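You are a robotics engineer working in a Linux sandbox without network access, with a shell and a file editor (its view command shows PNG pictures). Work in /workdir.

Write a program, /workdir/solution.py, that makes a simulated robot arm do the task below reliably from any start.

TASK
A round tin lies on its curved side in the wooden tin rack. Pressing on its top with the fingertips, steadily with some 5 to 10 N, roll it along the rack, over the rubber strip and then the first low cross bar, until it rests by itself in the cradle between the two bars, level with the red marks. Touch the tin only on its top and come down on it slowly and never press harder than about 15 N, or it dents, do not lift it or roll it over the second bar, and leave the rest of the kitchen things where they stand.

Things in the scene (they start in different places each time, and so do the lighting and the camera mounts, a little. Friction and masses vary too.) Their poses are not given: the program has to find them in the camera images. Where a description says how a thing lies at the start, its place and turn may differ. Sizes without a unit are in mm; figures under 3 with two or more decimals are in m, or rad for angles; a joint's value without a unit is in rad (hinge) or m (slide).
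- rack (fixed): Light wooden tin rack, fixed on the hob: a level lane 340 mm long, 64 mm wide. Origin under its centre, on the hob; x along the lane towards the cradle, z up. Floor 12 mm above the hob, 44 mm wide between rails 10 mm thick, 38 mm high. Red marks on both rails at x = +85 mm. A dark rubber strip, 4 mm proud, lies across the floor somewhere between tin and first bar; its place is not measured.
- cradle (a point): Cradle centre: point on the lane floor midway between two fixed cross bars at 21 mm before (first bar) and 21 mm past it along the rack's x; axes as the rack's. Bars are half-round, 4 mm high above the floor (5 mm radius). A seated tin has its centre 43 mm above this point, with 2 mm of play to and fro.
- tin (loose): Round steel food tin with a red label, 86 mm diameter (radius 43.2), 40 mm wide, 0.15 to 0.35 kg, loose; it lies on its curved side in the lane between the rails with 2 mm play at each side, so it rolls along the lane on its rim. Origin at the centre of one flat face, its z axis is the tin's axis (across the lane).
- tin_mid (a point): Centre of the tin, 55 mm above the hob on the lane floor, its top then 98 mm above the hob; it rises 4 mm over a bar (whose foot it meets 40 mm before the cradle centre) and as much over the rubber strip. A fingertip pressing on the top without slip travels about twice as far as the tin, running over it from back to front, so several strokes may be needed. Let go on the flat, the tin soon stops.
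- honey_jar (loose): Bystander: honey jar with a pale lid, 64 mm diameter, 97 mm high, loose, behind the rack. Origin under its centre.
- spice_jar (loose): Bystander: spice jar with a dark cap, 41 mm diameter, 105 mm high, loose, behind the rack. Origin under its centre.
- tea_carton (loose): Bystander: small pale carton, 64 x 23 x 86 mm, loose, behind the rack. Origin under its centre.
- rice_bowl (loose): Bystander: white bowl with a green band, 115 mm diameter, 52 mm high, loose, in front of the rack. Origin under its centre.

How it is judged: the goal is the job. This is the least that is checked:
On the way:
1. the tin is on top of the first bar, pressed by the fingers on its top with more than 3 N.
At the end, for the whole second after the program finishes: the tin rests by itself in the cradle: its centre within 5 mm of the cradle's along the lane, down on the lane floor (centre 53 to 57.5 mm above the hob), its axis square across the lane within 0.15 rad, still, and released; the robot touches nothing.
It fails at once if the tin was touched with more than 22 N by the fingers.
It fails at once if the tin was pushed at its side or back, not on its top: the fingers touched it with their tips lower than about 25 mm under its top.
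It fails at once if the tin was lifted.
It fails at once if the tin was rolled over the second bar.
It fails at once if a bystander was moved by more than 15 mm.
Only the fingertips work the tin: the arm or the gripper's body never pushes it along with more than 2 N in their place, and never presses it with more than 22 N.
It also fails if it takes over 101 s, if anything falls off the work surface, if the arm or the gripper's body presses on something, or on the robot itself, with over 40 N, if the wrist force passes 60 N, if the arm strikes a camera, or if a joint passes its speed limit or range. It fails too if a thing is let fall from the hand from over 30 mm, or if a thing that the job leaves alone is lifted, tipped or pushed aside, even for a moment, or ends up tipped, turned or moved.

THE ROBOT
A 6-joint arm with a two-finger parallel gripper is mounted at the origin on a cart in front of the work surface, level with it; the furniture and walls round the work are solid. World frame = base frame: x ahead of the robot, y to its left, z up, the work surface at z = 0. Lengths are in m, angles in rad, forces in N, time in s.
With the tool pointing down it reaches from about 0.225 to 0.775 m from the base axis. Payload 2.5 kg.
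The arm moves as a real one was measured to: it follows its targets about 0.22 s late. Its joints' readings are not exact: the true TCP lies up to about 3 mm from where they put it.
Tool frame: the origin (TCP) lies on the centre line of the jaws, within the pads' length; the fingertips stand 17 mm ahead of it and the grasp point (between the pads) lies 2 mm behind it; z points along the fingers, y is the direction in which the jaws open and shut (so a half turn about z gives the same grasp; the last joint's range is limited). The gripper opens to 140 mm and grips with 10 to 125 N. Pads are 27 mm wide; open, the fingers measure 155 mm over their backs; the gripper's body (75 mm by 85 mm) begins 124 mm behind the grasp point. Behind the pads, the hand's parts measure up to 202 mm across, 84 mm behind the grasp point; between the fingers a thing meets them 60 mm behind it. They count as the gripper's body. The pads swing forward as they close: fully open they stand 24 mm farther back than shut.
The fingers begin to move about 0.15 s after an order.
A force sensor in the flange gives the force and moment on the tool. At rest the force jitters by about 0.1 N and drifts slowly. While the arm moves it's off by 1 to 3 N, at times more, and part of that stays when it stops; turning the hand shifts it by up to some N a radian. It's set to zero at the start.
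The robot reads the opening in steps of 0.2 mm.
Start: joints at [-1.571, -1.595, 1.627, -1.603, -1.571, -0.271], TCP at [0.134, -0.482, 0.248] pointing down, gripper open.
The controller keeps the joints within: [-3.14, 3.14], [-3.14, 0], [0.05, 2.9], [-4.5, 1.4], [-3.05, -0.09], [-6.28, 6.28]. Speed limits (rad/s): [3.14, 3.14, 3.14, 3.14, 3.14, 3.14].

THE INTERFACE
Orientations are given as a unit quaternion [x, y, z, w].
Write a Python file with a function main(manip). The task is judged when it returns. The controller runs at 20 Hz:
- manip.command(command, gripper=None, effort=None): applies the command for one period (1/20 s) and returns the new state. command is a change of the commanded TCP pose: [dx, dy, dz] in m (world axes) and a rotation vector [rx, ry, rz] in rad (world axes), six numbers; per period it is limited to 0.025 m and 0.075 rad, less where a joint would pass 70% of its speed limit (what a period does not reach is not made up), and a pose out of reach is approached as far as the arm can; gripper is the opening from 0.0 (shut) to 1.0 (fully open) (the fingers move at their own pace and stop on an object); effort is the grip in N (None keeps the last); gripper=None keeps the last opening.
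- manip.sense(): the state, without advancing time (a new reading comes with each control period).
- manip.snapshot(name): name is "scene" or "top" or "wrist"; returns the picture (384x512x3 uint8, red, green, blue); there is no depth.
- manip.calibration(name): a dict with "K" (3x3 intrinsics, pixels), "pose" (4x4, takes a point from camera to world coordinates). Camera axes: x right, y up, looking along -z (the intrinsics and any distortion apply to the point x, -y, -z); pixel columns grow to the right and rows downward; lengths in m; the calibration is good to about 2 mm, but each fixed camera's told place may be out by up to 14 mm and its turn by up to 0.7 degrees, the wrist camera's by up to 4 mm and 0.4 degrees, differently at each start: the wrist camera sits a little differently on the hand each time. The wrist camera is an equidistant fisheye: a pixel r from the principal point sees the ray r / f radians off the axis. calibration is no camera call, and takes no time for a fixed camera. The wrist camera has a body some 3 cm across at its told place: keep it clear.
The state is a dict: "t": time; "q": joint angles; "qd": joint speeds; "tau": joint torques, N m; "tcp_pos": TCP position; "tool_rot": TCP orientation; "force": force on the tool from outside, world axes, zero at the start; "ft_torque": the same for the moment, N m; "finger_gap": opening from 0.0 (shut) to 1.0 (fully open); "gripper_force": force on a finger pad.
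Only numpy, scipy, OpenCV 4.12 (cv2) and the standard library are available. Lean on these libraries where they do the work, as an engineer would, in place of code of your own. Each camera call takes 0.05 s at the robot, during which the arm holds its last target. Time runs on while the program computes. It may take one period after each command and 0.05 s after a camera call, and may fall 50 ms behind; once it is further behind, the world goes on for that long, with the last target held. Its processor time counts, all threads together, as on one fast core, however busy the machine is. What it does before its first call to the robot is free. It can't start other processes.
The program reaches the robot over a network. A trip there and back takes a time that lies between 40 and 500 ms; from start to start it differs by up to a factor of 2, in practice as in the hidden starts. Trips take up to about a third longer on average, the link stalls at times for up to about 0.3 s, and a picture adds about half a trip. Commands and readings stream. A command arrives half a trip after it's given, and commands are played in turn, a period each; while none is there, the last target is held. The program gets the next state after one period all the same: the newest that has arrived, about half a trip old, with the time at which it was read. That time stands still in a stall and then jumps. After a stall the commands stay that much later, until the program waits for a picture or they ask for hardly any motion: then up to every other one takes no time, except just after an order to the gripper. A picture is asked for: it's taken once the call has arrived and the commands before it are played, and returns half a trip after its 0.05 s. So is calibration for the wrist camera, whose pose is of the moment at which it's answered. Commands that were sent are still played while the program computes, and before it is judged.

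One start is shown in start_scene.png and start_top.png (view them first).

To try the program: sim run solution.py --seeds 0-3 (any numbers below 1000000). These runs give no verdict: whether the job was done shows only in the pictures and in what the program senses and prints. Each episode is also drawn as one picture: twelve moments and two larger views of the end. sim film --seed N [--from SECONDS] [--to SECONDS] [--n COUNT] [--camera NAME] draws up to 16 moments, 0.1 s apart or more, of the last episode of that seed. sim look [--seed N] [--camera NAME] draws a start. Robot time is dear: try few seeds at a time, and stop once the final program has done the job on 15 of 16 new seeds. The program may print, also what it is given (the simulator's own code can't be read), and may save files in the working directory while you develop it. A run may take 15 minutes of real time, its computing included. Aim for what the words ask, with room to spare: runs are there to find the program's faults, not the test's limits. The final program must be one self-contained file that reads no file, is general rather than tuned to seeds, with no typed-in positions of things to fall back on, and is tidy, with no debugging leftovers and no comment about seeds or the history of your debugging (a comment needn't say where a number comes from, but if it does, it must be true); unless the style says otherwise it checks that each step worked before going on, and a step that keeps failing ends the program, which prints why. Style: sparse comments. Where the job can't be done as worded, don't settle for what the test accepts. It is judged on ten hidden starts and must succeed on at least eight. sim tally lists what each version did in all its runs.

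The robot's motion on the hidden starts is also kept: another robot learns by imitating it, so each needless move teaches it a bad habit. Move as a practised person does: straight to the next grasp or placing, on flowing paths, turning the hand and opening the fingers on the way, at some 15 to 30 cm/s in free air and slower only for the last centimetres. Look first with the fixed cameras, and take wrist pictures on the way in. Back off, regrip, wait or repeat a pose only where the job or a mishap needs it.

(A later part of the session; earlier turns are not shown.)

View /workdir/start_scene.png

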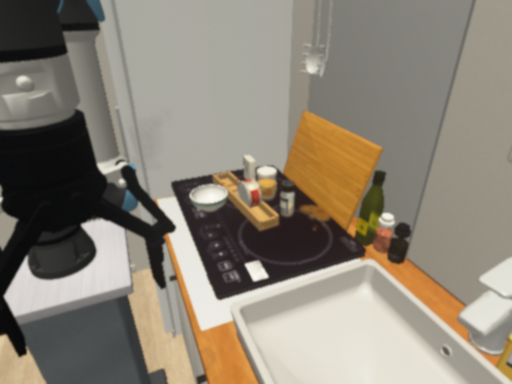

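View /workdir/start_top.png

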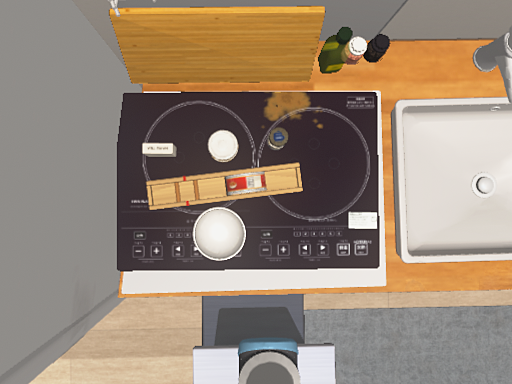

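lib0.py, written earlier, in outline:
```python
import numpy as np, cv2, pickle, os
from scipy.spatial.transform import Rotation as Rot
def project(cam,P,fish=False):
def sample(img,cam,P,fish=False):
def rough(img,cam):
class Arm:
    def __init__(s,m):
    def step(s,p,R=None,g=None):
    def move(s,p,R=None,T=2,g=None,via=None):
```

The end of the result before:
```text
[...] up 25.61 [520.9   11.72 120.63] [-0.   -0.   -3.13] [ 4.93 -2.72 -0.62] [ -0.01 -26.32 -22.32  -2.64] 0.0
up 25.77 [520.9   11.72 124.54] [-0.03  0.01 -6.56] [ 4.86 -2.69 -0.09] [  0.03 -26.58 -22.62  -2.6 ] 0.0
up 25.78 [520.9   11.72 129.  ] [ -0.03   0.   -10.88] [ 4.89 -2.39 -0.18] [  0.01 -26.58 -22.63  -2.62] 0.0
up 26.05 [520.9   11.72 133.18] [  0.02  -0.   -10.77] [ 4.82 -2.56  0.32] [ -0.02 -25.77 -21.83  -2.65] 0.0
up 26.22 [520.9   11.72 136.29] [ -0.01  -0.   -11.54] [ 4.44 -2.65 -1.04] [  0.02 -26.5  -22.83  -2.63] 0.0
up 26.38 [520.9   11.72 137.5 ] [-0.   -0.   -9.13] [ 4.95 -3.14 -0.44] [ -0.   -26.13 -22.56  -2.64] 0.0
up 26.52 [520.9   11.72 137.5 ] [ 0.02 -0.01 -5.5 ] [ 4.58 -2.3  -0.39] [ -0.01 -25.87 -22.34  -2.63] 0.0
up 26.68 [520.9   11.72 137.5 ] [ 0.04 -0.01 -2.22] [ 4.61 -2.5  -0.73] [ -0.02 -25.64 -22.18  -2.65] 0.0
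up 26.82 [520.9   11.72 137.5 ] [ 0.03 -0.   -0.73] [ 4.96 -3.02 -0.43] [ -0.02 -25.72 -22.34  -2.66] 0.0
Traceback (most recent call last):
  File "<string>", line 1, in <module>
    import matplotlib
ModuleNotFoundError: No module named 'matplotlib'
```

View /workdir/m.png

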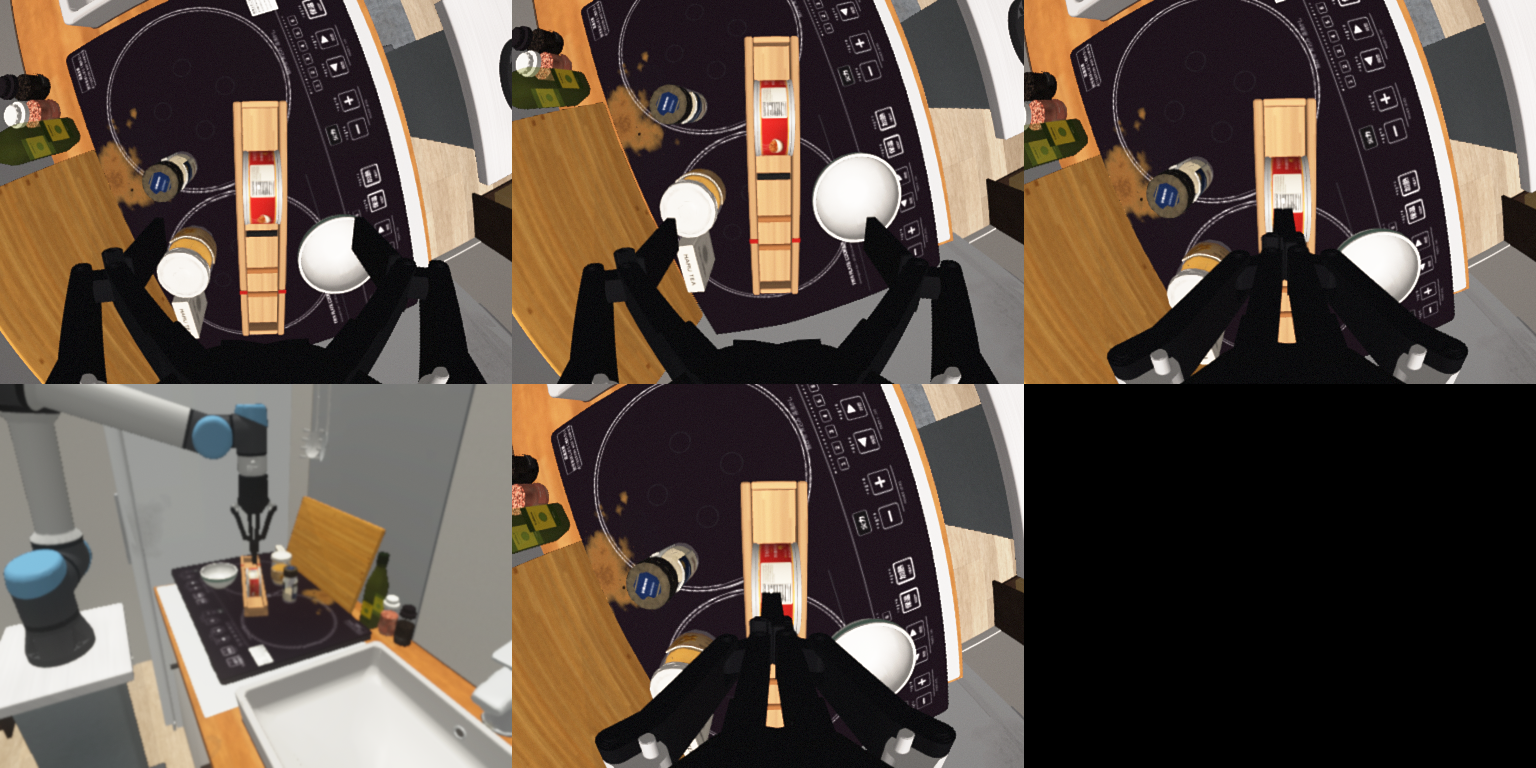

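```bash
cd /workdir; cat > an.py <<'E'
import pickle,numpy as np
np.set_printoptions(precision=5,suppress=True,linewidth=200)
D=pickle.load(open('d/p_1.pkl','rb'));L=D['log']
d=[.1625,0,0,.1333,.0997,.0996];a=[0,-.425,-.3922,0,0,0];al=[np.pi/2,0,0,np.pi/2,-np.pi/2,0]
def fk(q,tl=.0):
    T=np.diag([-1.,-1,1,1]);Ts=[]
    for i in range(6):
        Ts.append(T);c,s,ca,sa=np.cos(q[i]),np.sin(q[i]),np.cos(al[i]),np.sin(al[i])
        T=T@np.array([[c,-s*ca,s*sa,a[i]*c],[s,c*ca,-c*sa,a[i]*s],[0,sa,ca,d[i]],[0,0,0,1]])
    p=T[:3,3]+tl*T[:3,2]
    return p,np.array([np.r_[np.cross(t[:3,2],p-t[:3,3]),t[:3,2]] for t in Ts]).T
if __name__=='__main__':
  for l in (L[0],L[-1]):print(fk(l['q'])[0],l['tcp_pos'])
  def av(t0,t1,k):return np.mean([l[k] for l in L if t0<l['t']<t1],0)
  for A,B in(((23.9,24.45),(19.3,19.7)),):
    dq=av(*B,'q')-av(*A,'q');dp=av(*B,'cmd')-av(*A,'cmd')
    J=fk(av(*A,'q'),.24)[1];dq-=np.linalg.solve(J,np.r_[dp,0,0,0])
    dt=av(*B,'tau')-av(*A,'tau');print(dq*1000,dt,-dt/dq,av(*B,'force')-av(*A,'force'),av(*B,'ft_torque')-av(*A,'ft_torque'))
  for l in L[300:420]: print(round(l['t'],3),round(l['cmd'][2]*1e3,2),round(l['tcp_pos'][2]*1e3,3),l['force'],l['ft_torque'],l['gripper_force'])
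E
python3 an.py
```

```text
[ 0.13306 -0.48168  0.47496] [ 0.13376 -0.48178  0.2482 ]
[0.52063 0.01106 0.3637 ] [0.52092 0.01172 0.137  ]
[ 0.05755 -1.17434 -1.03668 -0.34103  0.02291 -0.     ] [-0.33899  6.66912  5.33391  0.66185 -0.02785 -0.00863] [ 5.89085e+03  5.67905e+03  5.14519e+03  1.94075e+03  1.21548e+03 -2.57598e+15] [-2.28626  0.60939 13.97786] [ 0.17955  0.68337 -0.01003]
17.392 115.9 116.792 [ 4.83381 -2.89875  2.80121] [-0.0695  -0.05745  0.00717] 1.3241541828028858
17.425 115.9 116.773 [ 4.3999  -2.72962  3.22253] [-0.06144 -0.02274  0.0044 ] 1.6477957181632519
17.5 115.9 116.734 [ 3.98455 -2.91585  4.69817] [-0.04413  0.05941 -0.00216] 2.3852355033159256
17.55 115.9 116.703 [ 4.1164  -2.69673  5.42726] [-0.02699  0.11465  0.00329] 2.8810863755643368
17.6 115.9 116.676 [ 3.71148 -2.87123  6.22246] [-0.01082  0.16161 -0.00031] 3.38155179284513
17.617 115.9 116.664 [ 3.72364 -2.71791  6.6136 ] [-0.00871  0.19183  0.00095] 3.5467022471129894
17.692 115.9 116.641 [ 3.47108 -2.569    7.66252] [ 0.00949  0.25344 -0.00048] 4.104158375412226
17.725 115.9 116.638 [ 3.13852 -2.38061  7.93659] [0.0175  0.27353 0.00264] 4.263377180323005
17.792 115.9 116.628 [ 3.19372 -2.44711  8.48199] [ 0.03601  0.2913  -0.00597] 4.47560372762382
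17.833 115.9 116.624 [ 3.05879 -2.27732  8.63396] [ 0.02705  0.30689 -0.00051] 4.5577088836580515
17.875 115.9 116.619 [ 3.20876 -2.39843  8.74539] [0.03744 0.30739 0.00054] 4.615247938781977
17.942 115.9 116.623 [ 3.18024 -2.48276  8.97459] [ 0.03589  0.30948 -0.00598] 4.672395111992955
17.975 115.9 116.62 [ 3.10162 -2.21226  9.20345] [ 0.03292  0.32072 -0.00514] 4.691166048869491
18.05 115.9 116.624 [ 3.27617 -2.39779  9.15021] [0.0384  0.31934 0.0021 ] 4.717051405459642
18.092 115.9 116.618 [ 2.99254 -2.47965  9.26538] [ 0.04011  0.32161 -0.01031] 4.725587032735348
18.133 115.9 116.619 [ 3.21162 -2.3153   9.3739 ] [ 0.04524  0.32751 -0.00129] 4.730740673840046
18.192 115.9 116.619 [ 3.16076 -2.41218  9.32624] [ 0.04291  0.31813 -0.00186] 4.735365808010101
18.242 115.9 116.619 [ 3.27476 -2.4661   8.95228] [ 0.04356  0.31767 -0.00774] 4.738809010013938
18.292 115.9 116.614 [ 3.28042 -2.27683  9.1156 ] [0.04568 0.32472 0.00139] 4.740132847800851
18.342 115.9 116.614 [ 3.26697 -2.54446  9.05083] [0.03827 0.31602 0.00168] 4.742021290585399
18.375 115.9 116.621 [ 3.05811 -2.20993  9.22555] [ 0.03506  0.31922 -0.00009] 4.741013310849667
18.375 115.9 116.621 [ 3.05811 -2.20993  9.22555] [ 0.03506  0.31922 -0.00009] 4.741013310849667
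18.475 115.9 116.614 [ 3.30551 -2.42279  9.20781] [ 0.03424  0.31976 -0.00481] 4.741138927638531
18.533 115.9 116.619 [ 3.287   -2.37369  9.22802] [0.04161 0.32043 0.00268] 4.741375129669905
18.592 115.9 116.614 [ 3.17366 -2.35346  9.37267] [0.03731 0.31466 0.00456] 4.741270551458001
18.65 115.9 116.621 [ 3.3106  -2.26951  8.95359] [0.03844 0.3247  0.00336] 4.741808082908392
18.675 115.5 116.621 [ 3.31664 -2.3805   9.24274] [ 0.03578  0.32667 -0.00036] 4.742031907662749
18.717 115.5 116.615 [ 3.18601 -2.38     9.23318] [ 0.0351   0.31454 -0.00336] 4.741629743948579
18.792 115.5 116.619 [ 3.33477 -2.54092  9.11353] [0.03715 0.31486 0.00302] 4.74141170270741
18.842 115.5 116.621 [ 3.06953 -2.45322  8.89925] [ 0.0291   0.32282 -0.0064 ] 4.741244148463011
18.9 115.5 116.606 [ 3.20482 -2.42304  9.60945] [0.0318  0.34459 0.0004 ] 5.04622402600944
18.925 115.5 116.59 [ 3.11044 -2.41698 10.42094] [ 0.04975  0.36241 -0.00568] 5.344646070152521
18.992 115.5 116.563 [ 2.97815 -2.5514  11.50163] [0.06066 0.43586 0.00004] 5.943356640636921
19.017 115.5 116.551 [ 3.0169  -2.58116 11.85096] [ 0.06237  0.43994 -0.00947] 6.102981548756361
19.083 115.5 116.547 [ 2.87994 -2.34294 12.50202] [ 0.07163  0.47391 -0.00062] 6.398398764431477
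19.142 115.5 116.538 [ 2.75938 -2.41577 12.692  ] [0.0911  0.48732 0.00055] 6.5519327111542225
19.175 115.5 116.537 [ 2.92332 -2.07222 12.8916 ] [0.09082 0.4847  0.00073] 6.611131746321917
19.242 115.5 116.532 [ 2.73634 -2.081   13.12462] [ 0.08955  0.5033  -0.00204] 6.6882639192044735
19.292 115.5 116.536 [ 2.75052 -2.45568 12.96555] [0.09354 0.50692 0.00065] 6.722391005605459
19.35 115.5 116.527 [ 2.86195 -2.20483 13.15838] [ 0.08511  0.50289 -0.00181] 6.746824644505978
19.4 115.5 116.528 [ 2.68507 -2.48476 13.20809] [0.09437 0.5121  0.00013] 6.7600213922560215
19.45 115.5 116.529 [ 2.67393 -2.23119 13.36581] [ 0.08919  0.51338 -0.00164] 6.76889531314373
19.5 115.5 116.531 [ 2.72848 -2.2406  13.25391] [ 0.09486  0.52049 -0.00295] 6.774628758430481
19.55 115.5 116.531 [ 2.77256 -2.32088 12.98053] [ 0.08765  0.51083 -0.00406] 6.7768253199756145
19.583 115.5 116.531 [ 2.94101 -2.17573 13.17706] [ 0.09044  0.51222 -0.00691] 6.778854411095381
19.642 115.5 116.531 [ 2.78239 -1.97902 13.36769] [0.08818 0.50544 0.00467] 6.778559144586325
19.683 115.5 116.525 [ 2.84975 -2.18863 13.22779] [ 0.09146  0.51855 -0.01021] 6.781220231205225
20.158 115.9 116.525 [ 3.08229 -2.0553  13.18372] [ 0.08766  0.50356 -0.00405] 6.781321596354246
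20.208 115.9 116.525 [ 2.91542 -2.06229 13.12549] [0.10071 0.50752 0.0057 ] 6.781247891485691
20.258 115.9 116.531 [ 3.01685 -2.02142 13.32711] [ 0.08647  0.5054  -0.00169] 6.781394127756357
20.317 115.9 116.531 [ 2.94417 -2.30512 13.45052] [0.08325 0.51182 0.00507] 6.77114998921752
20.375 115.9 116.559 [ 3.23029 -2.44498 12.01855] [0.0603  0.38247 0.00138] 6.177863292396069
20.417 115.9 116.572 [ 3.33963 -2.35983 11.30178] [0.05426 0.35504 0.00156] 5.757288783788681
20.467 115.9 116.591 [ 3.52694 -2.55756 10.42724] [ 0.04822  0.31151 -0.00392] 5.398406619206071
20.508 115.9 116.598 [ 3.78818 -2.30364  9.91581] [ 0.04982  0.29461 -0.00035] 5.184839386492968
20.575 115.9 116.606 [ 3.97198 -2.44095  9.57   ] [0.0357  0.27116 0.00447] 4.965021936222911
20.617 115.9 116.61 [ 3.87685 -2.31782  9.29785] [0.04262 0.26491 0.00518] 4.878219310194254
20.658 115.9 116.621 [ 3.81778 -2.36035  9.09403] [ 0.04371  0.25272 -0.00012] 4.818256543949246
20.717 115.9 116.616 [ 3.87451 -2.3749   9.27114] [0.03679 0.2431  0.01449] 4.762956155464053
20.758 115.9 116.619 [ 4.22728 -2.43505  9.09755] [0.03751 0.24578 0.00918] 4.738467503339052
20.808 115.9 116.622 [ 3.74771 -2.36649  8.96388] [0.03399 0.24104 0.01399] 4.7184964176267385
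20.867 115.9 116.627 [ 3.80398 -2.23354  8.95222] [0.03831 0.24733 0.00691] 4.703714903444052
20.892 115.9 116.625 [ 3.86232 -2.597    9.06392] [0.0364  0.24062 0.00538] 4.698789166286588
20.958 115.9 116.619 [ 4.03752 -2.3707   9.12697] [ 0.02656  0.23686 -0.00063] 4.691755101084709
21.008 115.9 116.625 [ 3.7944  -2.32953  8.99201] [0.03137 0.23879 0.00385] 4.6874516364187
21.075 115.9 116.618 [ 4.04203 -2.31265  8.82022] [0.03372 0.24011 0.00409] 4.685009205713868
21.125 115.9 116.619 [ 3.76331 -2.46828  8.9804 ] [0.03438 0.24375 0.00152] 4.684400595724583
21.142 115.9 116.62 [ 3.73919 -2.36341  9.18128] [0.03587 0.24373 0.00396] 4.685059413313866
21.225 116.3 116.618 [ 4.16039 -2.57214  8.8397 ] [0.02774 0.24476 0.00778] 4.683701349422336
21.267 116.3 116.624 [ 3.92755 -2.22593  9.0471 ] [ 0.03369  0.24507 -0.00501] 4.683161694556475
21.317 116.3 116.618 [ 3.89732 -2.19876  8.59   ] [0.02911 0.24246 0.00355] 4.683437906205654
21.358 116.3 116.613 [ 3.98718 -2.35352  9.04546] [0.03605 0.23918 0.00075] 4.682893278077245
21.4 116.3 116.626 [ 4.07365 -2.17977  8.84764] [0.02778 0.23247 0.00351] 4.55315625295043
21.475 116.3 116.665 [ 4.00975 -2.2355   7.23869] [0.02291 0.17807 0.00431] 3.778635486960411
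21.525 116.3 116.68 [ 4.21107 -2.04238  6.29064] [0.01387 0.1378  0.00766] 3.4173165913671255
21.575 116.3 116.694 [ 4.41699 -2.26507  5.8075 ] [0.00905 0.12479 0.00838] 3.172768447548151
21.617 116.3 116.699 [ 4.31487 -2.27079  5.46325] [-0.00414  0.10331  0.00666] 3.0328015331178904
21.658 116.3 116.706 [ 4.32511 -2.26831  5.17196] [-0.00096  0.09519  0.00075] 2.934895120561123
21.717 116.3 116.71 [ 4.70423 -2.31637  5.12633] [-0.00827  0.08382  0.00344] 2.8447146993130445
21.758 116.3 116.711 [ 4.31612 -2.2183   5.08027] [0.00035 0.07533 0.00168] 2.8033021185547113
21.8 116.3 116.714 [ 4.55466 -2.36869  4.93344] [-0.00365  0.07258  0.00525] 2.7745789429172873
21.867 116.3 116.717 [ 4.61945 -2.30433  5.10192] [0.00014 0.07247 0.01534] 2.745736688375473
21.9 116.3 116.716 [ 4.38981 -2.19843  4.85942] [-0.00242  0.07734  0.00674] 2.736249268054962
21.975 116.3 116.714 [ 4.53238 -2.27881  5.08975] [-0.00201  0.07021  0.01498] 2.7243623603135347
22.008 116.3 116.714 [ 4.48271 -2.26773  4.92154] [-0.00112  0.06138  0.01134] 2.7202459517866373
22.075 116.3 116.713 [ 4.36455 -2.31139  4.75132] [-0.01059  0.05711  0.00216] 2.7160676987841725
22.108 116.3 116.713 [ 4.54531 -2.30466  4.73172] [-0.01159  0.06634  0.0082 ] 2.71482156123966
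22.15 116.3 116.713 [ 4.18895 -2.14542  4.76628] [-0.00905  0.0708   0.00921] 2.713712314143777
22.15 116.3 116.713 [ 4.18895 -2.14542  4.76628] [-0.00905  0.0708   0.00921] 2.713712314143777
22.15 116.7 116.713 [ 4.18895 -2.14542  4.76628] [-0.00905  0.0708   0.00921] 2.713712314143777
22.15 116.7 116.713 [ 4.18895 -2.14542  4.76628] [-0.00905  0.0708   0.00921] 2.713712314143777
22.358 116.7 116.712 [ 4.38654 -2.10882  5.06085] [-0.       0.07809  0.0072 ] 2.712117419578135
22.417 116.7 116.713 [ 4.4651  -2.33292  4.98582] [-0.01006  0.06978  0.00504] 2.7134822588413954
22.467 116.7 116.713 [ 4.34688 -2.32131  4.63754] [-0.01006  0.07912  0.01317] 2.7126761293038726
22.525 116.7 116.713 [ 4.48304 -2.29069  4.73832] [-0.01296  0.06805  0.00862] 2.704945751465857
22.542 116.7 116.722 [ 4.64436 -2.56675  4.66943] [-0.00993  0.06134  0.00649] 2.647705706767738
22.617 116.7 116.752 [ 4.55949 -2.37645  3.3531 ] [-0.01624  0.0173   0.01087] 1.927413772791624
22.658 116.7 116.783 [ 4.5917  -2.45666  2.67238] [-0.03435 -0.00371  0.01284] 1.6100743040442467
22.717 116.7 116.798 [ 4.80032 -2.5747   2.08731] [-0.03892 -0.04681  0.00737] 1.305065187625587
22.75 116.7 116.805 [ 4.97851 -2.38622  1.53408] [-0.03622 -0.06274  0.00361] 1.1849173600785434
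22.817 116.7 116.813 [ 5.13112 -2.14086  1.11164] [-0.04031 -0.07746  0.01775] 1.0251217405311763
22.867 116.7 116.823 [ 5.33253 -2.21943  1.34871] [-0.04548 -0.08218  0.01099] 0.953541174530983
22.917 116.7 116.825 [ 5.00635 -2.45721  1.19946] [-0.05764 -0.09474  0.00579] 0.9073211462236941
22.975 116.7 116.827 [ 5.1561  -2.16565  1.2244 ] [-0.05933 -0.09828  0.00761] 0.8741006883792579
23.017 116.7 116.825 [ 5.00204 -2.47548  1.3536 ] [-0.05346 -0.09664  0.00024] 0.8583718654699624
23.058 116.7 116.824 [ 4.86506 -2.56209  1.13014] [-0.06026 -0.10577  0.00905] 0.8473520306870341
23.1 116.7 116.823 [ 4.97093 -2.32073  1.01085] [-0.05575 -0.09874  0.00691] 0.8409457770176232
23.158 116.7 116.823 [ 4.79313 -2.44315  1.25417] [-0.05497 -0.10267  0.00693] 0.8336895843967795
23.217 116.7 116.828 [ 4.96164 -2.3223   0.98092] [-0.05924 -0.10237  0.00189] 0.8301336946897209
23.275 116.7 116.827 [ 5.02303 -2.27805  0.86919] [-0.04903 -0.11014  0.00915] 0.8279519551433623
23.317 117.1 116.821 [ 5.01762 -2.37205  1.14265] [-0.05731 -0.10016  0.01325] 0.8270118897780776
23.367 117.1 116.827 [ 5.11435 -2.43976  1.33524] [-0.05404 -0.11157  0.01051] 0.8261391869746149
23.392 117.1 116.827 [ 4.89408 -2.38821  0.83523] [-0.05161 -0.10774  0.01834] 0.8263100730255246
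23.458 117.1 116.827 [ 5.04604 -2.49771  1.27184] [-0.05955 -0.10946  0.00634] 0.8256682148203254
23.525 117.1 116.833 [ 4.96432 -2.42342  0.90903] [-0.06222 -0.12059  0.00882] 0.6779229396488518
23.558 117.1 116.864 [ 5.23275 -2.60064  0.22676] [-0.07126 -0.13371  0.01779] 0.3680421964963898
23.617 117.1 116.909 [ 5.03508 -2.72036 -0.76689] [-0.08582 -0.1686   0.00933] 0.004830315643916672
23.642 117.1 116.92 [ 5.11741 -2.86033 -0.56865] [-0.08627 -0.1715   0.01356] 0.0
23.717 117.1 116.989 [ 4.98574 -2.64328 -0.50546] [-0.09208 -0.16584  0.00881] 0.0
23.758 117.1 117.021 [ 5.25396 -2.83563 -0.5705 ] [-0.08505 -0.16321  0.0073 ] 0.0
```

```bash
cd /workdir; for s in $(seq 6 35); do sim look --seed $s --camera top >/dev/null; done; cat > an2.py <<'E'
from lib0 import *
cam=pickle.load(open('d/p_0.pkl','rb'))['top'][1]
out=[]
for i in list(range(1,7))+list(range(8,38)):
    img=cv2.imread(f'pics/look_{i}.png')[...,::-1].copy()
    c,a,s,e=rough(img,cam);print(i-1 if i<7 else i-2,c.round(3),round(np.degrees(a)),round(s,3),round(e,1))
    u=np.array([np.cos(a),np.sin(a),0]); w=np.array([-u[1],u[0],0])
    P=np.r_[c,.016]+np.arange(-.19,.19,.00075)[None,:,None]*u+np.arange(.045,-.045,-.00075)[:,None,None]*w
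    out.append(sample(img,cam,P)[...,::-1])
cv2.imwrite('m.png',np.vstack([np.hstack(out[i:i+3]) for i in range(0,36,3)]))
E
python3 an2.py
```

View /workdir/m.png

```text
0 [0.545 0.077] 70 -0.069 2.6
1 [ 0.569 -0.002] 109 -0.07 4.1
2 [0.54  0.023] 75 -0.083 4.8
3 [0.564 0.064] 94 -0.057 3.9
4 [0.564 0.07 ] 75 -0.051 3.1
5 [ 0.553 -0.007] 82 -0.095 7.2
6 [ 0.576 -0.031] 84 -0.061 7.0
7 [0.569 0.035] 80 -0.054 6.4
8 [0.553 0.025] 103 -0.094 5.1
9 [0.547 0.01 ] 100 -0.096 5.2
10 [0.574 0.031] 77 -0.075 6.5
11 [ 0.535 -0.052] 70 -0.047 5.0
12 [0.597 0.122] 75 -0.049 7.4
13 [0.603 0.072] 81 -0.049 4.1
14 [0.549 0.027] 106 -0.074 3.8
15 [0.505 0.098] 72 -0.074 4.0
16 [ 0.587 -0.02 ] 84 -0.096 5.5
17 [0.55 0.1 ] 86 -0.057 5.2
18 [0.51 0.13] 74 -0.071 8.7
19 [ 0.549 -0.011] 73 -0.081 6.0
20 [0.556 0.081] 92 -0.061 6.4
21 [0.549 0.063] 72 -0.042 7.1
22 [ 0.536 -0.034] 95 -0.095 7.7
23 [0.558 0.105] 73 -0.06 7.7
24 [ 0.588 -0.058] 90 -0.058 0.0
25 [ 0.586 -0.001] 83 -0.092 6.5
26 [ 0.529 -0.025] 99 -0.068 3.7
27 [ 0.558 -0.016] 81 -0.082 8.3
28 [0.539 0.006] 72 -0.07 1.3
29 [ 0.562 -0.058] 80 -0.097 5.0
30 [0.569 0.052] 93 -0.077 7.4
31 [0.563 0.014] 89 -0.045 6.1
32 [0.572 0.118] 83 -0.054 4.1
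33 [0.522 0.066] 80 -0.087 4.5
34 [0.52  0.071] 97 -0.071 4.8
35 [ 0.575 -0.06 ] 107 -0.053 2.9
```

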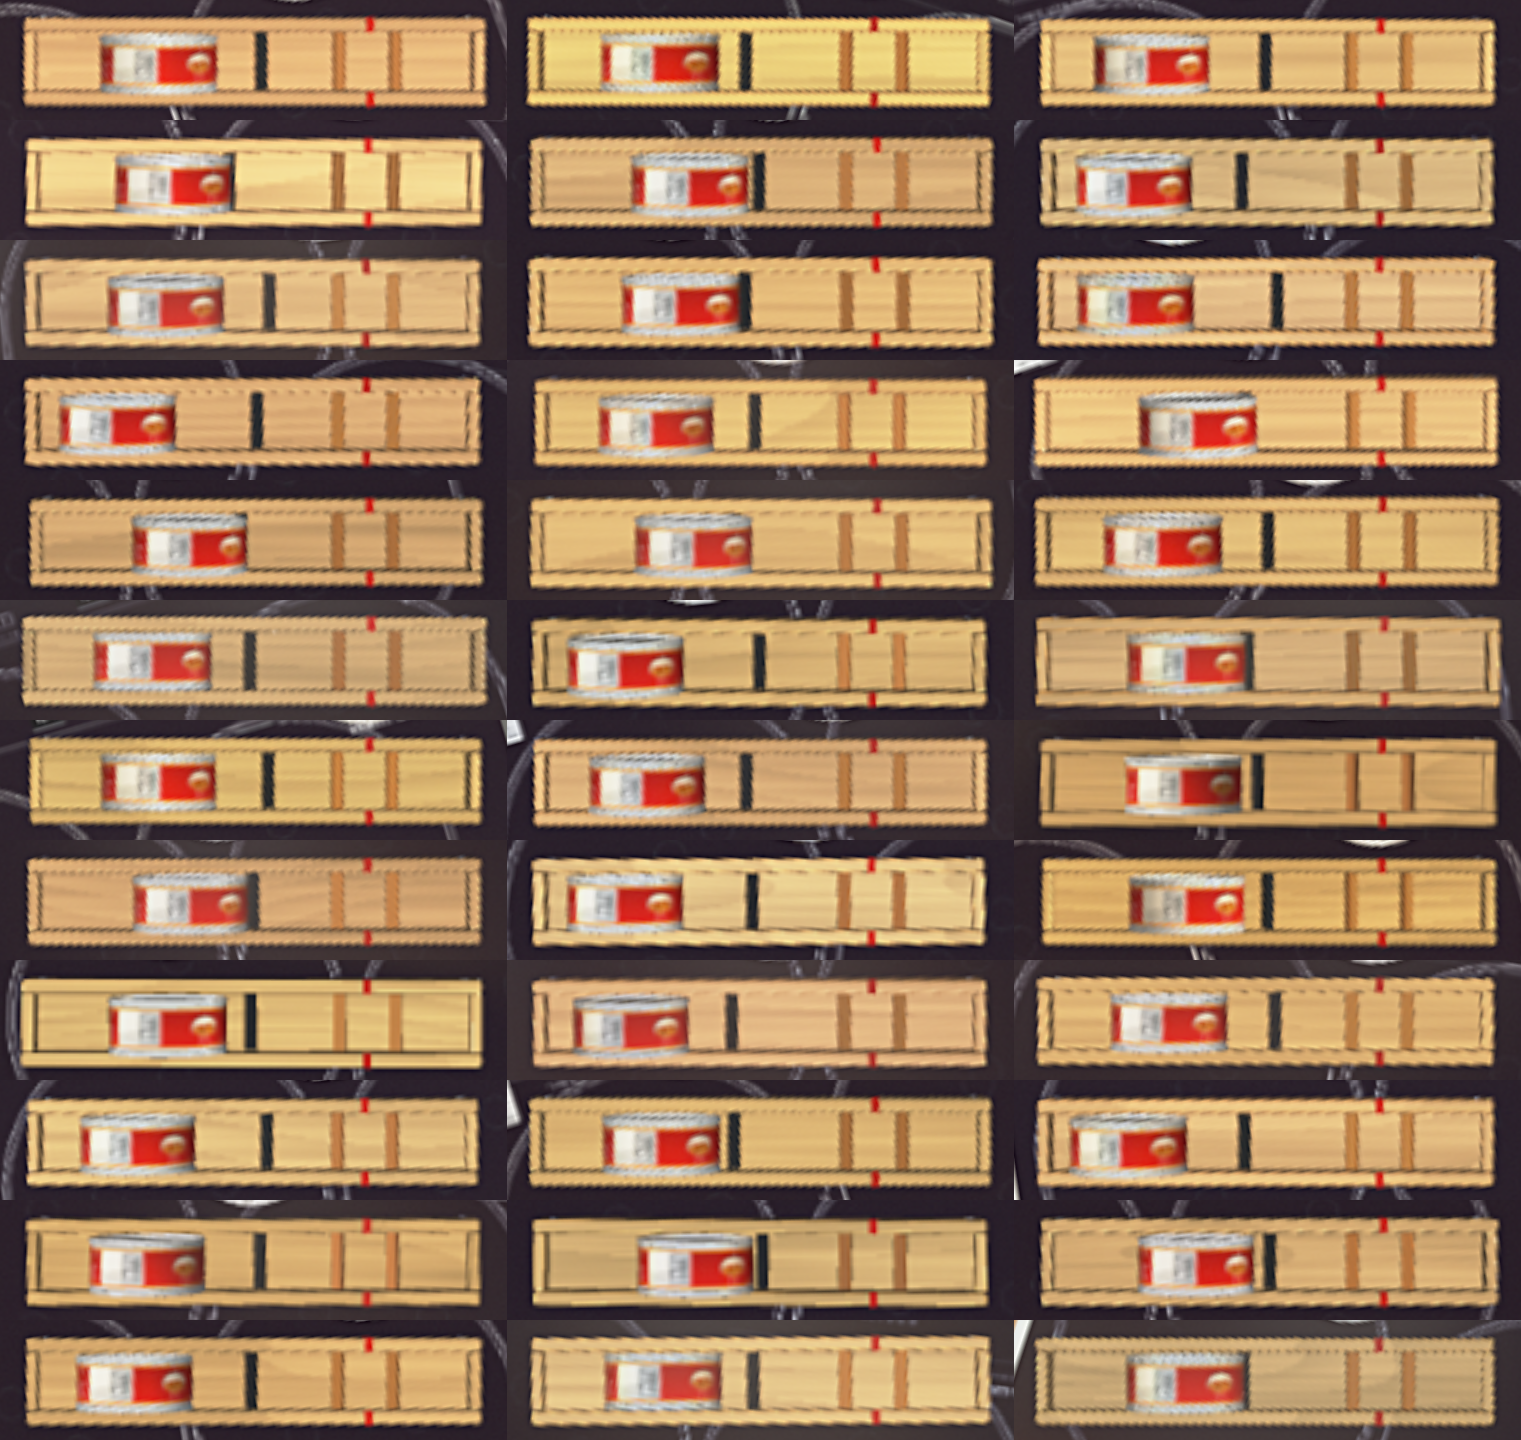

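```bash
cd /workdir; cat > solution.py <<'E'
"""Roll the tin along the rack into the cradle with the shut fingertips.

The contact is stiff and the readings come late, so the fingertips follow the path
that rolling geometry predicts, and that prediction is corrected by what they feel.
Lane coordinates are in mm: x along the lane from the rack's centre, y across, z up.
"""
import cv2
import numpy as np
from scipy.ndimage import gaussian_filter1d, uniform_filter1d
from scipy.spatial.transform import Rotation
from scipy.stats import theilslopes

DT = 0.05

RADIUS = 43.2
FLOOR_Z = 12.0
AXLE_Z = FLOOR_Z + RADIUS
TOP_Z = AXLE_Z + RADIUS
RAIL_Z = 38.0
HALF_LENGTH, HALF_WIDTH, RAIL = 170.0, 32.0, 10.0
CRADLE_X = 85.0
BAR_X = CRADLE_X - 21.0
BAR_PITCH = 42.0
BUMP_HEIGHT, BUMP_RADIUS = 4.0, 5.0
BUMP_REACH = 19.2           # the tin's centre is this far from a bump when they meet

TIP = 17.0                  # fingertips ahead of the TCP
PAD = 27.0                  # flat length of the fingertips along the lane
PRESS = 7.0                 # N
ARM_GIVE = 0.085            # mm/N, arm against its target
CONTACT_GIVE = 0.022        # mm/N, pads and tin
LONGEST_STROKE = 73.0       # of the tin
ROLL_SPEED = 8.0            # mm/s, of the fingertips
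AIR_SPEED = 280.0           # mm/s
CLEAR_Z = TOP_Z + 12.0
MAX_STROKES = 6
LAST_START = 80.0           # s, no stroke is begun later
LAST_ROLL = 95.0            # s


class Failure(Exception):
    pass


class Lane:
    """The rack's frame: maps lane mm to world m."""

    def __init__(self, origin, yaw):
        self.origin = np.asarray(origin, float)
        self.yaw = yaw
        self.axes = Rotation.from_euler("z", yaw).as_matrix()

    def to_world(self, points):
        return self.origin + np.asarray(points) @ self.axes.T / 1000

    def from_world(self, point):
        return (point - self.origin) @ self.axes * 1000

    def moved(self, x=0.0, y=0.0, turn=0.0):
        return Lane(self.to_world([x, y, 0.0]), self.yaw + turn)

    def hand_rotation(self):
        """Fingers down, pads lengthwise, wrist camera trailing."""
        return Rotation.from_matrix(self.axes @ np.diag([-1.0, 1.0, -1.0]))


class View:
    def __init__(self, image, K, pose, fisheye=False):
        self.image = image.astype(np.float32)
        self.K, self.pose, self.fisheye = K, pose, fisheye

    def plane(self, lane, xs, ys, z):
        """Colours on a level grid of lane points, indexed [y, x]."""
        x, y = np.meshgrid(xs, ys)
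        world = lane.to_world(np.dstack([x, y, np.full(x.shape, z)]))
        ray = (world - self.pose[:3, 3]) @ self.pose[:3, :3] * [1, -1, -1]
        if self.fisheye:
            off_axis = np.hypot(ray[..., 0], ray[..., 1]) + 1e-9
            scale = np.arctan2(off_axis, ray[..., 2]) / off_axis
        else:
            scale = 1 / ray[..., 2]
        u = self.K[0, 0] * ray[..., 0] * scale + self.K[0, 2]
        v = self.K[1, 1] * ray[..., 1] * scale + self.K[1, 2]
        return cv2.remap(self.image, u.astype(np.float32), v.astype(np.float32), cv2.INTER_LINEAR)


def wood_mask(colours):
    hue, saturation, value = cv2.split(cv2.cvtColor(colours, cv2.COLOR_RGB2HSV))
    return (hue > 18) & (hue < 62) & (saturation > 0.22) & (value > 100)


def find_rack(view):
    """Search the work surface for the rack's outline, then orient it by its red marks."""
    cell = 3.0
    xs, ys = np.arange(200, 850, cell), np.arange(-420, 420, cell)
    wood = wood_mask(view.plane(Lane(np.zeros(3), 0.0), xs, ys, RAIL_Z)).astype(np.float32)
    span = cell * np.arange(-62, 63)
    gx, gy = np.meshgrid(span, span)
    best = (-np.inf, None)
    for yaw in np.radians(np.arange(0, 180, 3)):
        along = gx * np.cos(yaw) + gy * np.sin(yaw)
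        across = gy * np.cos(yaw) - gx * np.sin(yaw)
        outside = np.maximum(abs(along) - HALF_LENGTH, abs(across) - HALF_WIDTH)
        rim, surround = (outside > -RAIL) & (outside <= 0), (outside > 0) & (outside < RAIL)
        template = (rim / rim.sum() - surround / surround.sum()).astype(np.float32)
        _, score, _, (col, row) = cv2.minMaxLoc(cv2.matchTemplate(wood, template, cv2.TM_CCORR))
        if score > best[0]:
            best = (score, Lane([(xs[col] - span[0]) / 1000, (ys[row] - span[0]) / 1000, 0], yaw))
    if best[0] < 0.45:
        raise Failure("the rack is not to be seen")
    lane = align_to_rails(view, best[1])

    xs = np.arange(-110, 110, 0.5)
    rails = view.plane(lane, xs, [-29, -27, -25, 25, 27, 29], RAIL_Z).mean(0)
    red = rails[:, 0] - rails[:, 1]
    red = np.clip(red - np.median(red), 0, None) * (abs(abs(xs) - CRADLE_X) < 20)
    if red.max() < 25:
        raise Failure("the red marks are not to be seen")
    weight = np.clip(red - 0.3 * red.max(), 0, None) * (abs(xs - xs[red.argmax()]) < 8)
    mark = np.average(xs, weights=weight)
    return lane.moved(x=mark, turn=0.0 if mark > 0 else np.pi).moved(x=-CRADLE_X)


def align_to_rails(view, lane):
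    """Correct the lane's sideways place and its turn from the rails' outer edges."""
    step = 0.5
    xs, ys = np.arange(-135.0, 136.0, 3.0), np.arange(-70, 70.1, step)
    width = int(2 * HALF_WIDTH / step)
    centres = ys[:-width] + HALF_WIDTH
    for window in (9.0, 3.0):
        colours = view.plane(lane, xs, ys, RAIL_Z)
        warmth = np.clip(colours[..., 0] - colours[..., 2], 0, 140)
        edge = gaussian_filter1d(warmth, 1.5 / step, axis=0, order=1)
        score = np.sqrt(np.clip(edge[:-width], 0, None) * np.clip(-edge[width:], 0, None))
        common = centres[gaussian_filter1d(score.sum(1), 2 / step).argmax()]
        score = (score * (abs(centres - common) < window)[:, None]) ** 4
        seen = score.max(0) > 1.5 ** 4
        if seen.sum() < 30:
            raise Failure("the rails are not to be seen")
        middle = centres @ score[:, seen] / score[:, seen].sum(0)
        slope, offset = theilslopes(middle, xs[seen], method="joint")[:2]
        lane = lane.moved(y=offset, turn=np.arctan(slope))
    return lane


def find_tin(view, lane):
    """Lane x of the tin's centre, from its rear outline, which the fingers don't hide."""
    step = 0.25
    xs = np.arange(-185, 160, step)
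    colours = view.plane(lane, xs, np.arange(-17.0, 17.1), AXLE_Z)
    wood = wood_mask(colours)
    tin = ~wood & (colours.max(2) > 70)
    run = int(20 / step)
    ahead = uniform_filter1d(tin.mean(0), run, origin=-run // 2)
    behind = uniform_filter1d(wood.mean(0), run // 2, origin=run // 4 - 1)
    likely = np.flatnonzero((ahead > 0.55) & (behind > 0.7))
    if len(likely) == 0:
        raise Failure("the tin is not to be seen")
    likely = likely[likely < likely[0] + run]
    rough = likely[(ahead + behind)[likely].argmax()]

    near = np.flatnonzero(abs(xs - xs[rough]) <= 5)
    floor = np.median(colours[:, near[:6]], axis=1, keepdims=True)
    change = np.linalg.norm(colours[:, near] - floor, axis=2).mean(0)
    rise = np.clip(np.gradient(gaussian_filter1d(change, 2)), 0, None) ** 2
    edge = np.average(xs[near], weights=rise + 1e-9)
    eye = lane.from_world(view.pose[:3, 3])
    return edge + RADIUS * np.hypot(1, (edge - eye[0]) / (eye[2] - AXLE_Z))


def find_strip(view, lane, tin):
    """Least and greatest lane x of the strip's middle; the tin may hide it."""
    z = FLOOR_Z + BUMP_HEIGHT / 2
    eye = lane.from_world(view.pose[:3, 3])
    hidden_to = tin + RADIUS + (tin + RADIUS - eye[0]) * (AXLE_Z - z) / (eye[2] - AXLE_Z)
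    xs = np.arange(hidden_to - 4, BAR_X - 10, 0.25)
    light = view.plane(lane, xs, np.arange(-14.0, 14.1), z)[..., 0].mean(0)
    light /= np.percentile(light, 75)
    darkest = light.argmin()
    if light[darkest] > 0.4:
        return tin + BUMP_REACH, hidden_to
    beyond = darkest + np.argmax(light[darkest:] > (1 + light[darkest]) / 2)
    middle = xs[beyond] - 4.7
    return middle, middle


class Arm:
    """Streams fingertip targets, given in lane coordinates."""

    def __init__(self, manip):
        self.manip = manip
        self.state = manip.sense()
        self.position = np.array(self.state["tcp_pos"])
        self.rotation = Rotation.from_quat(self.state["tool_rot"])
        self.lane = None
        wrist = manip.calibration("wrist")
        self.wrist_K = wrist["K"]
        self.wrist_mount = np.linalg.inv(self.hand_pose()) @ wrist["pose"]

    def hand_pose(self):
        pose = np.eye(4)
        pose[:3, :3] = Rotation.from_quat(self.state["tool_rot"]).as_matrix()
        pose[:3, 3] = self.state["tcp_pos"]
        return pose

    def target(self):
        return self.lane.from_world(self.position) - [0, 0, TIP]

    def tip(self):
        return self.lane.from_world(self.state["tcp_pos"]) - [0, 0, TIP]

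    def pad_force(self):
        return 2 * self.state["gripper_force"]

    def step(self, tip, rotation=None, gripper=None):
        position = self.lane.to_world(np.add(tip, [0, 0, TIP]))
        rotation = self.rotation if rotation is None else rotation
        turn = (rotation * self.rotation.inv()).as_rotvec()
        self.state = self.manip.command(np.r_[position - self.position, turn], gripper=gripper)
        self.position, self.rotation = position, rotation

    def sweep(self, controls, speed, ramp, gripper=None):
        """Follow a Bezier curve from the present target, turning the hand on the way."""
        u = np.linspace(0, 1, 200)[:, None]
        points = [self.target()] + [np.asarray(p, float) for p in controls]
        while len(points) > 1:
            points = [a + u * (b - a) for a, b in zip(points, points[1:])]
        curve = points[0]
        length = np.r_[0, np.cumsum(np.linalg.norm(np.diff(curve, axis=0), axis=1))]
        start = self.rotation
        turn = (self.lane.hand_rotation() * start.inv()).as_rotvec()
        duration = max(length[-1] / speed, np.linalg.norm(turn) / 0.8, ramp) + ramp
        t = np.arange(DT / 2, duration, DT)
        pace = np.sin(np.pi / 2 * np.clip(np.minimum(t, duration - t) / ramp, 0, 1)) ** 2
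        for share in np.cumsum(pace) / pace.sum():
            tip = [np.interp(share * length[-1], length, c) for c in curve.T]
            self.step(tip, Rotation.from_rotvec(turn * min(1.0, share / 0.9)) * start, gripper)
            gripper = None

    def wrist_view(self):
        image = self.manip.snapshot("wrist")
        self.state = self.manip.sense()
        return View(image, self.wrist_K, self.hand_pose() @ self.wrist_mount, fisheye=True)


def rolling_path(tin, bumps, offsets):
    """Roll the tin from x = tin without slip, for fingertips that come down at the given
    offsets from its centre. Returns the tin's x and, per offset, their travel and height."""
    x = tin + np.arange(-3, LONGEST_STROKE + 12, 0.25)
    reach = RADIUS + BUMP_RADIUS
    over = np.sqrt(np.clip(reach ** 2 - np.subtract.outer(bumps, x) ** 2, 0, None))
    rise = np.clip(over - reach + BUMP_HEIGHT, 0, None).max(0)
    rolled = np.r_[0, np.cumsum(np.hypot(np.diff(x), np.diff(rise)))]
    rolled -= np.interp(tin, x, rolled)

    # The contact sits on the pads' front edge, crosses their flat, then sits on their rear edge.
    front = offsets[:, None] + PAD / 2
    arc = rolled + np.where(front < 0, RADIUS * np.arcsin(np.clip(front / RADIUS, -0.9, 0)), front)
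    flat = np.clip(arc, 0, PAD)
    angle = (arc - flat) / RADIUS
    travel = x - tin + flat + RADIUS * np.sin(angle) - front
    return x, travel, AXLE_Z + rise + RADIUS * np.cos(angle)


class Belief:
    """Weighted guesses of the fingertips' path over one stroke. They differ in where the
    fingertips met the tin and in where the next bump lies."""

    STEP = 0.25

    def __init__(self, tin, offset, doubt, bump, is_bar):
        errors = np.linspace(-3, 3, 21) * doubt
        places = np.arange(bump[0] - 3.6, bump[1] + 3.7, 0.3)
        self.grid = np.arange(-3, 2 * LONGEST_STROKE + 20, self.STEP)
        heights, tins = [], []
        for place in places:
            bumps = [place, place + BAR_PITCH] if is_bar else [place]
            x, travels, zs = rolling_path(tin, np.array(bumps), offset + errors)
            for travel, z in zip(travels, zs):
                heights.append(np.interp(self.grid, travel, z))
                tins.append(np.interp(self.grid, travel, x))
        self.heights, self.tins = np.array(heights).T.copy(), np.array(tins).T.copy()
        self.errors, self.places = (a.ravel() for a in np.meshgrid(errors, places))
        self.prior = -0.5 * ((self.errors / doubt) ** 2
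                             + ((self.places - np.clip(self.places, *bump)) / 1.2) ** 2)
        self.evidence = np.zeros_like(self.prior)
        self.last = None
        self.reweigh()

    def reweigh(self):
        log = self.prior + self.evidence
        weights = np.exp(log - log.max())
        self.weights = weights / weights.sum()

    def at(self, table, travel):
        index = np.clip((travel - self.grid[0]) / self.STEP, 0, len(self.grid) - 1.001)
        low = int(index)
        return table[low] + (index - low) * (table[low + 1] - table[low])

    def feel(self, travel, height):
        if self.last is not None:
            run = travel - self.last[0]
            if run < 0.5:
                return
            expected = self.at(self.heights, travel) - self.at(self.heights, self.last[0])
            misfit = (height - self.last[1] - expected) / (0.035 * np.sqrt(run))
            self.evidence = self.evidence * np.exp(-run / 60) - 2.5 * np.log1p(misfit ** 2 / 4)
            self.reweigh()
        self.last = (travel, height)

    def climb(self, start, end):
        """Expected change of height between two travels, and by how much it may be off."""
        change = self.at(self.heights, end) - self.at(self.heights, start)
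        mean = self.weights @ change
        return mean, (self.weights @ (change - mean) ** 4) ** 0.25

    def mean(self, values):
        return float(self.weights @ values)

    def travel_to(self, goal):
        return float(np.interp(goal, self.tins @ self.weights, self.grid))


def next_stop(tin, strip):
    """Where the tin should rest after the next stroke: on the flat, at most one bump on."""
    margin = BUMP_REACH + 6.0
    if tin > strip[0]:
        return CRADLE_X
    before_bar = BAR_X - margin
    after_strip = min(strip[1] + margin, before_bar)
    stop = np.clip((tin + CRADLE_X) / 2, after_strip, before_bar)
    if stop - tin <= LONGEST_STROKE or strip[0] - margin - tin < 10:
        return min(stop, tin + LONGEST_STROKE + 6)
    return min(strip[0] - margin, tin + LONGEST_STROKE, (tin + before_bar) / 2)


def touch(arm, lowest):
    """Sink with the target never more than one press ahead of the arm, until the pads bear."""
    x, y, z = arm.target()
    held = 0
    while held < 3:
        force = arm.pad_force()
        if arm.tip()[2] < lowest or arm.state["t"] > LAST_ROLL:
            return False
        if force > 0.3:
            z = arm.tip()[2] + CONTACT_GIVE * (force - PRESS) - ARM_GIVE * PRESS
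        else:
            z = min(z, max(z - 4.0 * DT, arm.tip()[2] - 0.9))
        arm.step([x, y, z])
        held += force > 0.65 * PRESS
    return True


def roll(arm, belief, stop):
    """One stroke under steady pressure. Returns the pad forces felt on the way."""
    x0, y, _ = arm.target()
    origin = arm.tip()[0]
    sent, speed, give = 0.0, 0.0, ARM_GIVE
    forces = []
    adrift = 0
    while arm.state["t"] < LAST_ROLL:
        force, tip = arm.pad_force(), arm.tip()
        forces.append(force)
        travel, height = tip[0] - origin, tip[2] + CONTACT_GIVE * force
        if force > 1.5:
            belief.feel(travel, height)
            give = np.clip(give + 0.0003 * np.clip(PRESS - force, -2, 2), 0.06, 0.13)
        else:
            belief.last = None
        end = belief.travel_to(belief.mean(belief.places) + CRADLE_X - BAR_X
                               if stop == CRADLE_X else stop)
        adrift = adrift + 1 if not 1.5 < force < 14 else 0
        if travel > end - 0.8 or height < TOP_Z - 17 or adrift > 40:
            break

        # The target may lead the arm only as far as the path ahead is certain.
        lead = 1.2
        while lead < 9 and belief.climb(travel, travel + lead + 0.4)[1] < 0.16:
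            lead += 0.4
        wanted = (min(travel + lead, end + 0.3) - sent) / 0.12 if 3 < force < 12 else 0.0
        speed = np.clip(wanted, 0, min(ROLL_SPEED, speed + 50 * DT))
        sent += speed * DT
        surface = height + belief.climb(travel, sent)[0]
        arm.step([x0 + sent, y, surface - (give + CONTACT_GIVE) * PRESS])
    return np.array(forces)


def approach(arm, tin):
    """Fly in over the tin and fix the lane with a wrist picture on the way down."""
    x = tin - RADIUS * 0.7
    arm.sweep([[x, 0, arm.target()[2]], [x, 0, TOP_Z + 130], [x, 0, TOP_Z + 60]], AIR_SPEED, 0.7)
    view = arm.wrist_view()
    lane = align_to_rails(view, arm.lane)
    shift = find_tin(view, lane) - tin
    if abs(shift) > 40:
        raise Failure("the two cameras disagree on where the tin is")
    arm.lane = lane.moved(x=shift)


def work(manip):
    top = manip.calibration("top")
    view = View(manip.snapshot("top"), top["K"], top["pose"])
    lane = find_rack(view)
    tin = find_tin(view, lane)
    strip = find_strip(view, lane, tin)
    print(f"tin at {tin:.1f} mm, strip at {strip[0]:.1f} to {strip[1]:.1f} mm")
    arm = Arm(manip)
    arm.lane = lane
    approach(arm, tin)

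    hand_x, hand_z = 0.0, 0.0       # where the hand reads to be, less where it is
    doubt, headroom = 3.0, 7.0
    for stroke in range(MAX_STROKES):
        stop = next_stop(tin, strip)
        is_bar = stop == CRADLE_X
        angle = max(stop - tin + 1 - PAD, 0) / 2 / RADIUS
        offset = -min(PAD / 2 + RADIUS * np.sin(angle), 40.0)
        belief = Belief(tin, offset, doubt, (BAR_X, BAR_X) if is_bar else strip, is_bar)
        x, z = tin + offset + hand_x, AXLE_Z + RADIUS * np.cos(angle) + hand_z

        if stroke == 0:
            arm.sweep([[x, 0, CLEAR_Z + 20], [x, 0, z + headroom]], 150, 0.45, gripper=0.0)
        else:
            arm.sweep([[x, 0, CLEAR_Z + hand_z + 4], [x, 0, CLEAR_Z + hand_z], [x, 0, z + headroom]],
                      150, 0.4)
        if not touch(arm, z - 9):
            arm.sweep([arm.target() + [0, 0, 40]], 150, 0.3)
            raise Failure("the fingertips did not find the tin's top")
        touched = arm.tip()[2] + CONTACT_GIVE * arm.pad_force()
        forces = roll(arm, belief, stop)
        felt = belief.mean(belief.at(belief.tins, arm.tip()[0] - x))
        arm.sweep([[*arm.target()[:2], CLEAR_Z + hand_z + 4]], 100, 0.3)

        hand_x -= belief.mean(belief.errors)
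        hand_z = touched - belief.mean(belief.at(belief.heights, 0.0))
        if not is_bar and felt > strip[0]:
            strip = (belief.mean(belief.places),) * 2
        doubt, headroom = 1.5, 2.5
        before, tin = tin, find_tin(arm.wrist_view(), arm.lane)
        print(f"stroke {stroke + 1}: tin to {tin:.1f} mm (aim {stop:.1f}, felt {felt:.1f}), "
              f"pressed with {forces.min():.1f} to {forces.max():.1f} N, t = {arm.state['t']:.1f} s")
        print('DBG',hand_x,hand_z,belief.mean(belief.places),offset)
        if abs(tin - CRADLE_X) < 6:
            print("the tin rests in the cradle")
            return
        if tin > CRADLE_X:
            raise Failure("the tin lies beyond the cradle")
        if arm.state["t"] > LAST_START:
            raise Failure("no time is left for another stroke")
    raise Failure(f"the tin is still short of the cradle after {MAX_STROKES} strokes")


def main(manip):
    try:
        work(manip)
    except Failure as failure:
        print(f"stopped: {failure}")
E
cat > tv.py <<'E'
from solution import *
import pickle,time
D=pickle.load(open('d/p_1.pkl','rb'));cam=D['pics'][0][2]
for i in list(range(1,7))+list(range(8,38)):
    img=cv2.imread(f'pics/look_{i}.png')[...,::-1].copy()
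    t=time.process_time();v=View(img,cam['K'],cam['pose']);l=find_rack(v);tin=find_tin(v,l);s=find_strip(v,l,tin)
    x=tin;st=[]
    while x<85: x=next_stop(x,s);st.append(round(float(x)))
    print(i-1 if i<7 else i-2,l.origin.round(3),round(np.degrees(l.yaw),1),round(tin,1),np.round(s,1),st,round(time.process_time()-t,3))
v=View(D['pics'][0][1],cam['K'],cam['pose']);l=find_rack(v);print(l.origin,l.yaw,find_tin(v,l))
for n,im,c,s in D['pics'][2:]:
    if n!='wrist':continue
    print(Rotation.from_quat(s['tool_rot']).as_matrix().T@(c['pose'][:3,3]-s['tcp_pos']))
    v=View(im,c['K'],c['pose'],True)
    try:l=align_to_rails(v,l) if s['finger_gap']>.5 and s['t']>3 else l;print(l.origin,l.yaw,find_tin(v,l))
    except Failure as e:print(e)
t=time.process_time();Belief(-47,-35,3,(-28,-4),False);print(time.process_time()-t)
E
python3 tv.py
```

```text
0 [0.545 0.077 0.   ] 70.0 -70.0 [5.1 5.1] [-20, 32, 85] 0.152
1 [ 0.569 -0.002  0.   ] 108.9 -69.9 [-11.9 -11.9] [-37, 24, 85] 0.157
2 [0.54  0.022 0.   ] 75.0 -81.1 [-0.8 -0.8] [-26, 30, 85] 0.168
3 [0.564 0.063 0.   ] 93.9 -56.8 [-18.1 -18.1] [14, 85] 0.191
4 [0.564 0.071 0.   ] 74.6 -52.3 [-1.8 -1.8] [-27, 29, 85] 0.14
5 [ 0.553 -0.008  0.   ] 82.1 -92.6 [-18.5 -18.5] [-44, 21, 85] 0.143
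6 [ 0.576 -0.032  0.   ] 83.5 -59.6 [12.3 12.3] [-13, 37, 85] 0.138
7 [0.569 0.035 0.   ] 79.7 -57.6 [-12.2 -12.2] [14, 85] 0.152
8 [0.553 0.024 0.   ] 102.9 -91.7 [8.4 8.4] [-26, 34, 85] 0.146
9 [0.547 0.009 0.   ] 100.2 -95.2 [2.9 2.9] [-28, 28, 85] 0.143
10 [0.573 0.029 0.   ] 77.2 -72.4 [-2.9 -2.9] [-28, 28, 85] 0.198
11 [ 0.535 -0.051  0.   ] 70.4 -47.8 [-28.6  -7.5] [19, 85] 0.234
12 [0.596 0.122 0.   ] 75.3 -47.3 [-28.1  -1.5] [24, 85] 0.24
13 [0.603 0.073 0.   ] 81.2 -49.7 [-30.5  -5.8] [19, 85] 0.238
14 [0.549 0.028 0.   ] 105.7 -75.0 [-0.9 -0.9] [-26, 29, 85] 0.241
15 [0.505 0.099 0.   ] 71.9 -75.7 [-3.8 -3.8] [-29, 28, 85] 0.22
16 [ 0.586 -0.021  0.   ] 83.9 -93.6 [0.2 0.2] [-27, 29, 85] 0.23
17 [0.549 0.1   0.   ] 85.6 -60.9 [-15.6 -15.6] [12, 85] 0.161
18 [0.51 0.13 0.  ] 73.5 -69.4 [11.5 11.5] [-15, 37, 85] 0.143
19 [ 0.549 -0.012  0.   ] 73.3 -78.7 [-10.1 -10.1] [-35, 25, 85] 0.14
20 [0.557 0.081 0.   ] 91.9 -59.6 [-7.1 -7.1] [-32, 26, 85] 0.144
21 [0.548 0.062 0.   ] 71.9 -44.2 [0.4 0.4] [26, 85] 0.145
22 [ 0.537 -0.035  0.   ] 95.2 -92.5 [-5.2 -5.2] [-30, 27, 85] 0.149
23 [0.557 0.103 0.   ] 72.7 -57.6 [1.3 1.3] [-24, 31, 85] 0.14
24 [ 0.588 -0.057  0.   ] 89.8 -58.9 [-3.4 -3.4] [-29, 28, 85] 0.15
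25 [ 0.586 -0.003  0.   ] 83.4 -89.6 [-20. -20.] [-45, 20, 85] 0.152
26 [ 0.529 -0.026  0.   ] 98.5 -67.0 [6.1 6.1] [-19, 33, 85] 0.205
27 [ 0.557 -0.018  0.   ] 81.5 -78.7 [11.3 11.3] [-20, 37, 85] 0.235
28 [0.539 0.006 0.   ] 72.4 -70.8 [-20.5 -20.5] [-46, 20, 85] 0.193
29 [ 0.562 -0.058  0.   ] 80.3 -96.5 [-17.1 -17.1] [-42, 21, 85] 0.233
30 [0.569 0.051 0.   ] 92.6 -74.3 [5.5 5.5] [-20, 33, 85] 0.231
31 [0.563 0.013 0.   ] 88.4 -43.7 [2.1 2.1] [27, 85] 0.235
32 [0.572 0.118 0.   ] 82.9 -52.9 [1.9 1.9] [-23, 31, 85] 0.251
33 [0.522 0.066 0.   ] 80.3 -85.8 [-1.8 -1.8] [-27, 29, 85] 0.247
34 [0.519 0.071 0.   ] 97.4 -70.1 [-5.4 -5.4] [-31, 27, 85] 0.249
35 [ 0.575 -0.061  0.   ] 107.4 -54.3 [-18. -18.] [15, 85] 0.243
[0.54473764 0.07748635 0.        ] 1.2213937050665065 -70.0266184868311
[ 0.08455302 -0.00264636 -0.20687554]
[0.54473764 0.07748635 0.        ] 1.2213937050665065 -59.53795788056317
[ 0.084554   -0.00265313 -0.20687171]
[0.54018822 0.07914396 0.        ] 1.2411922395928547 -70.43510744527543
[ 0.08455295 -0.00265321 -0.2068761 ]
[0.54070355 0.07896767 0.        ] 1.2407633525382984 -71.02069854482228
[ 0.08455178 -0.00265194 -0.20687855]
[0.54070355 0.07896767 0.        ] 1.2407633525382984 -70.60416674736473
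[ 0.08455198 -0.00264963 -0.20687456]
[0.54070355 0.07896767 0.        ] 1.2407633525382984 -70.61752306043383
0.09771208500000128
```

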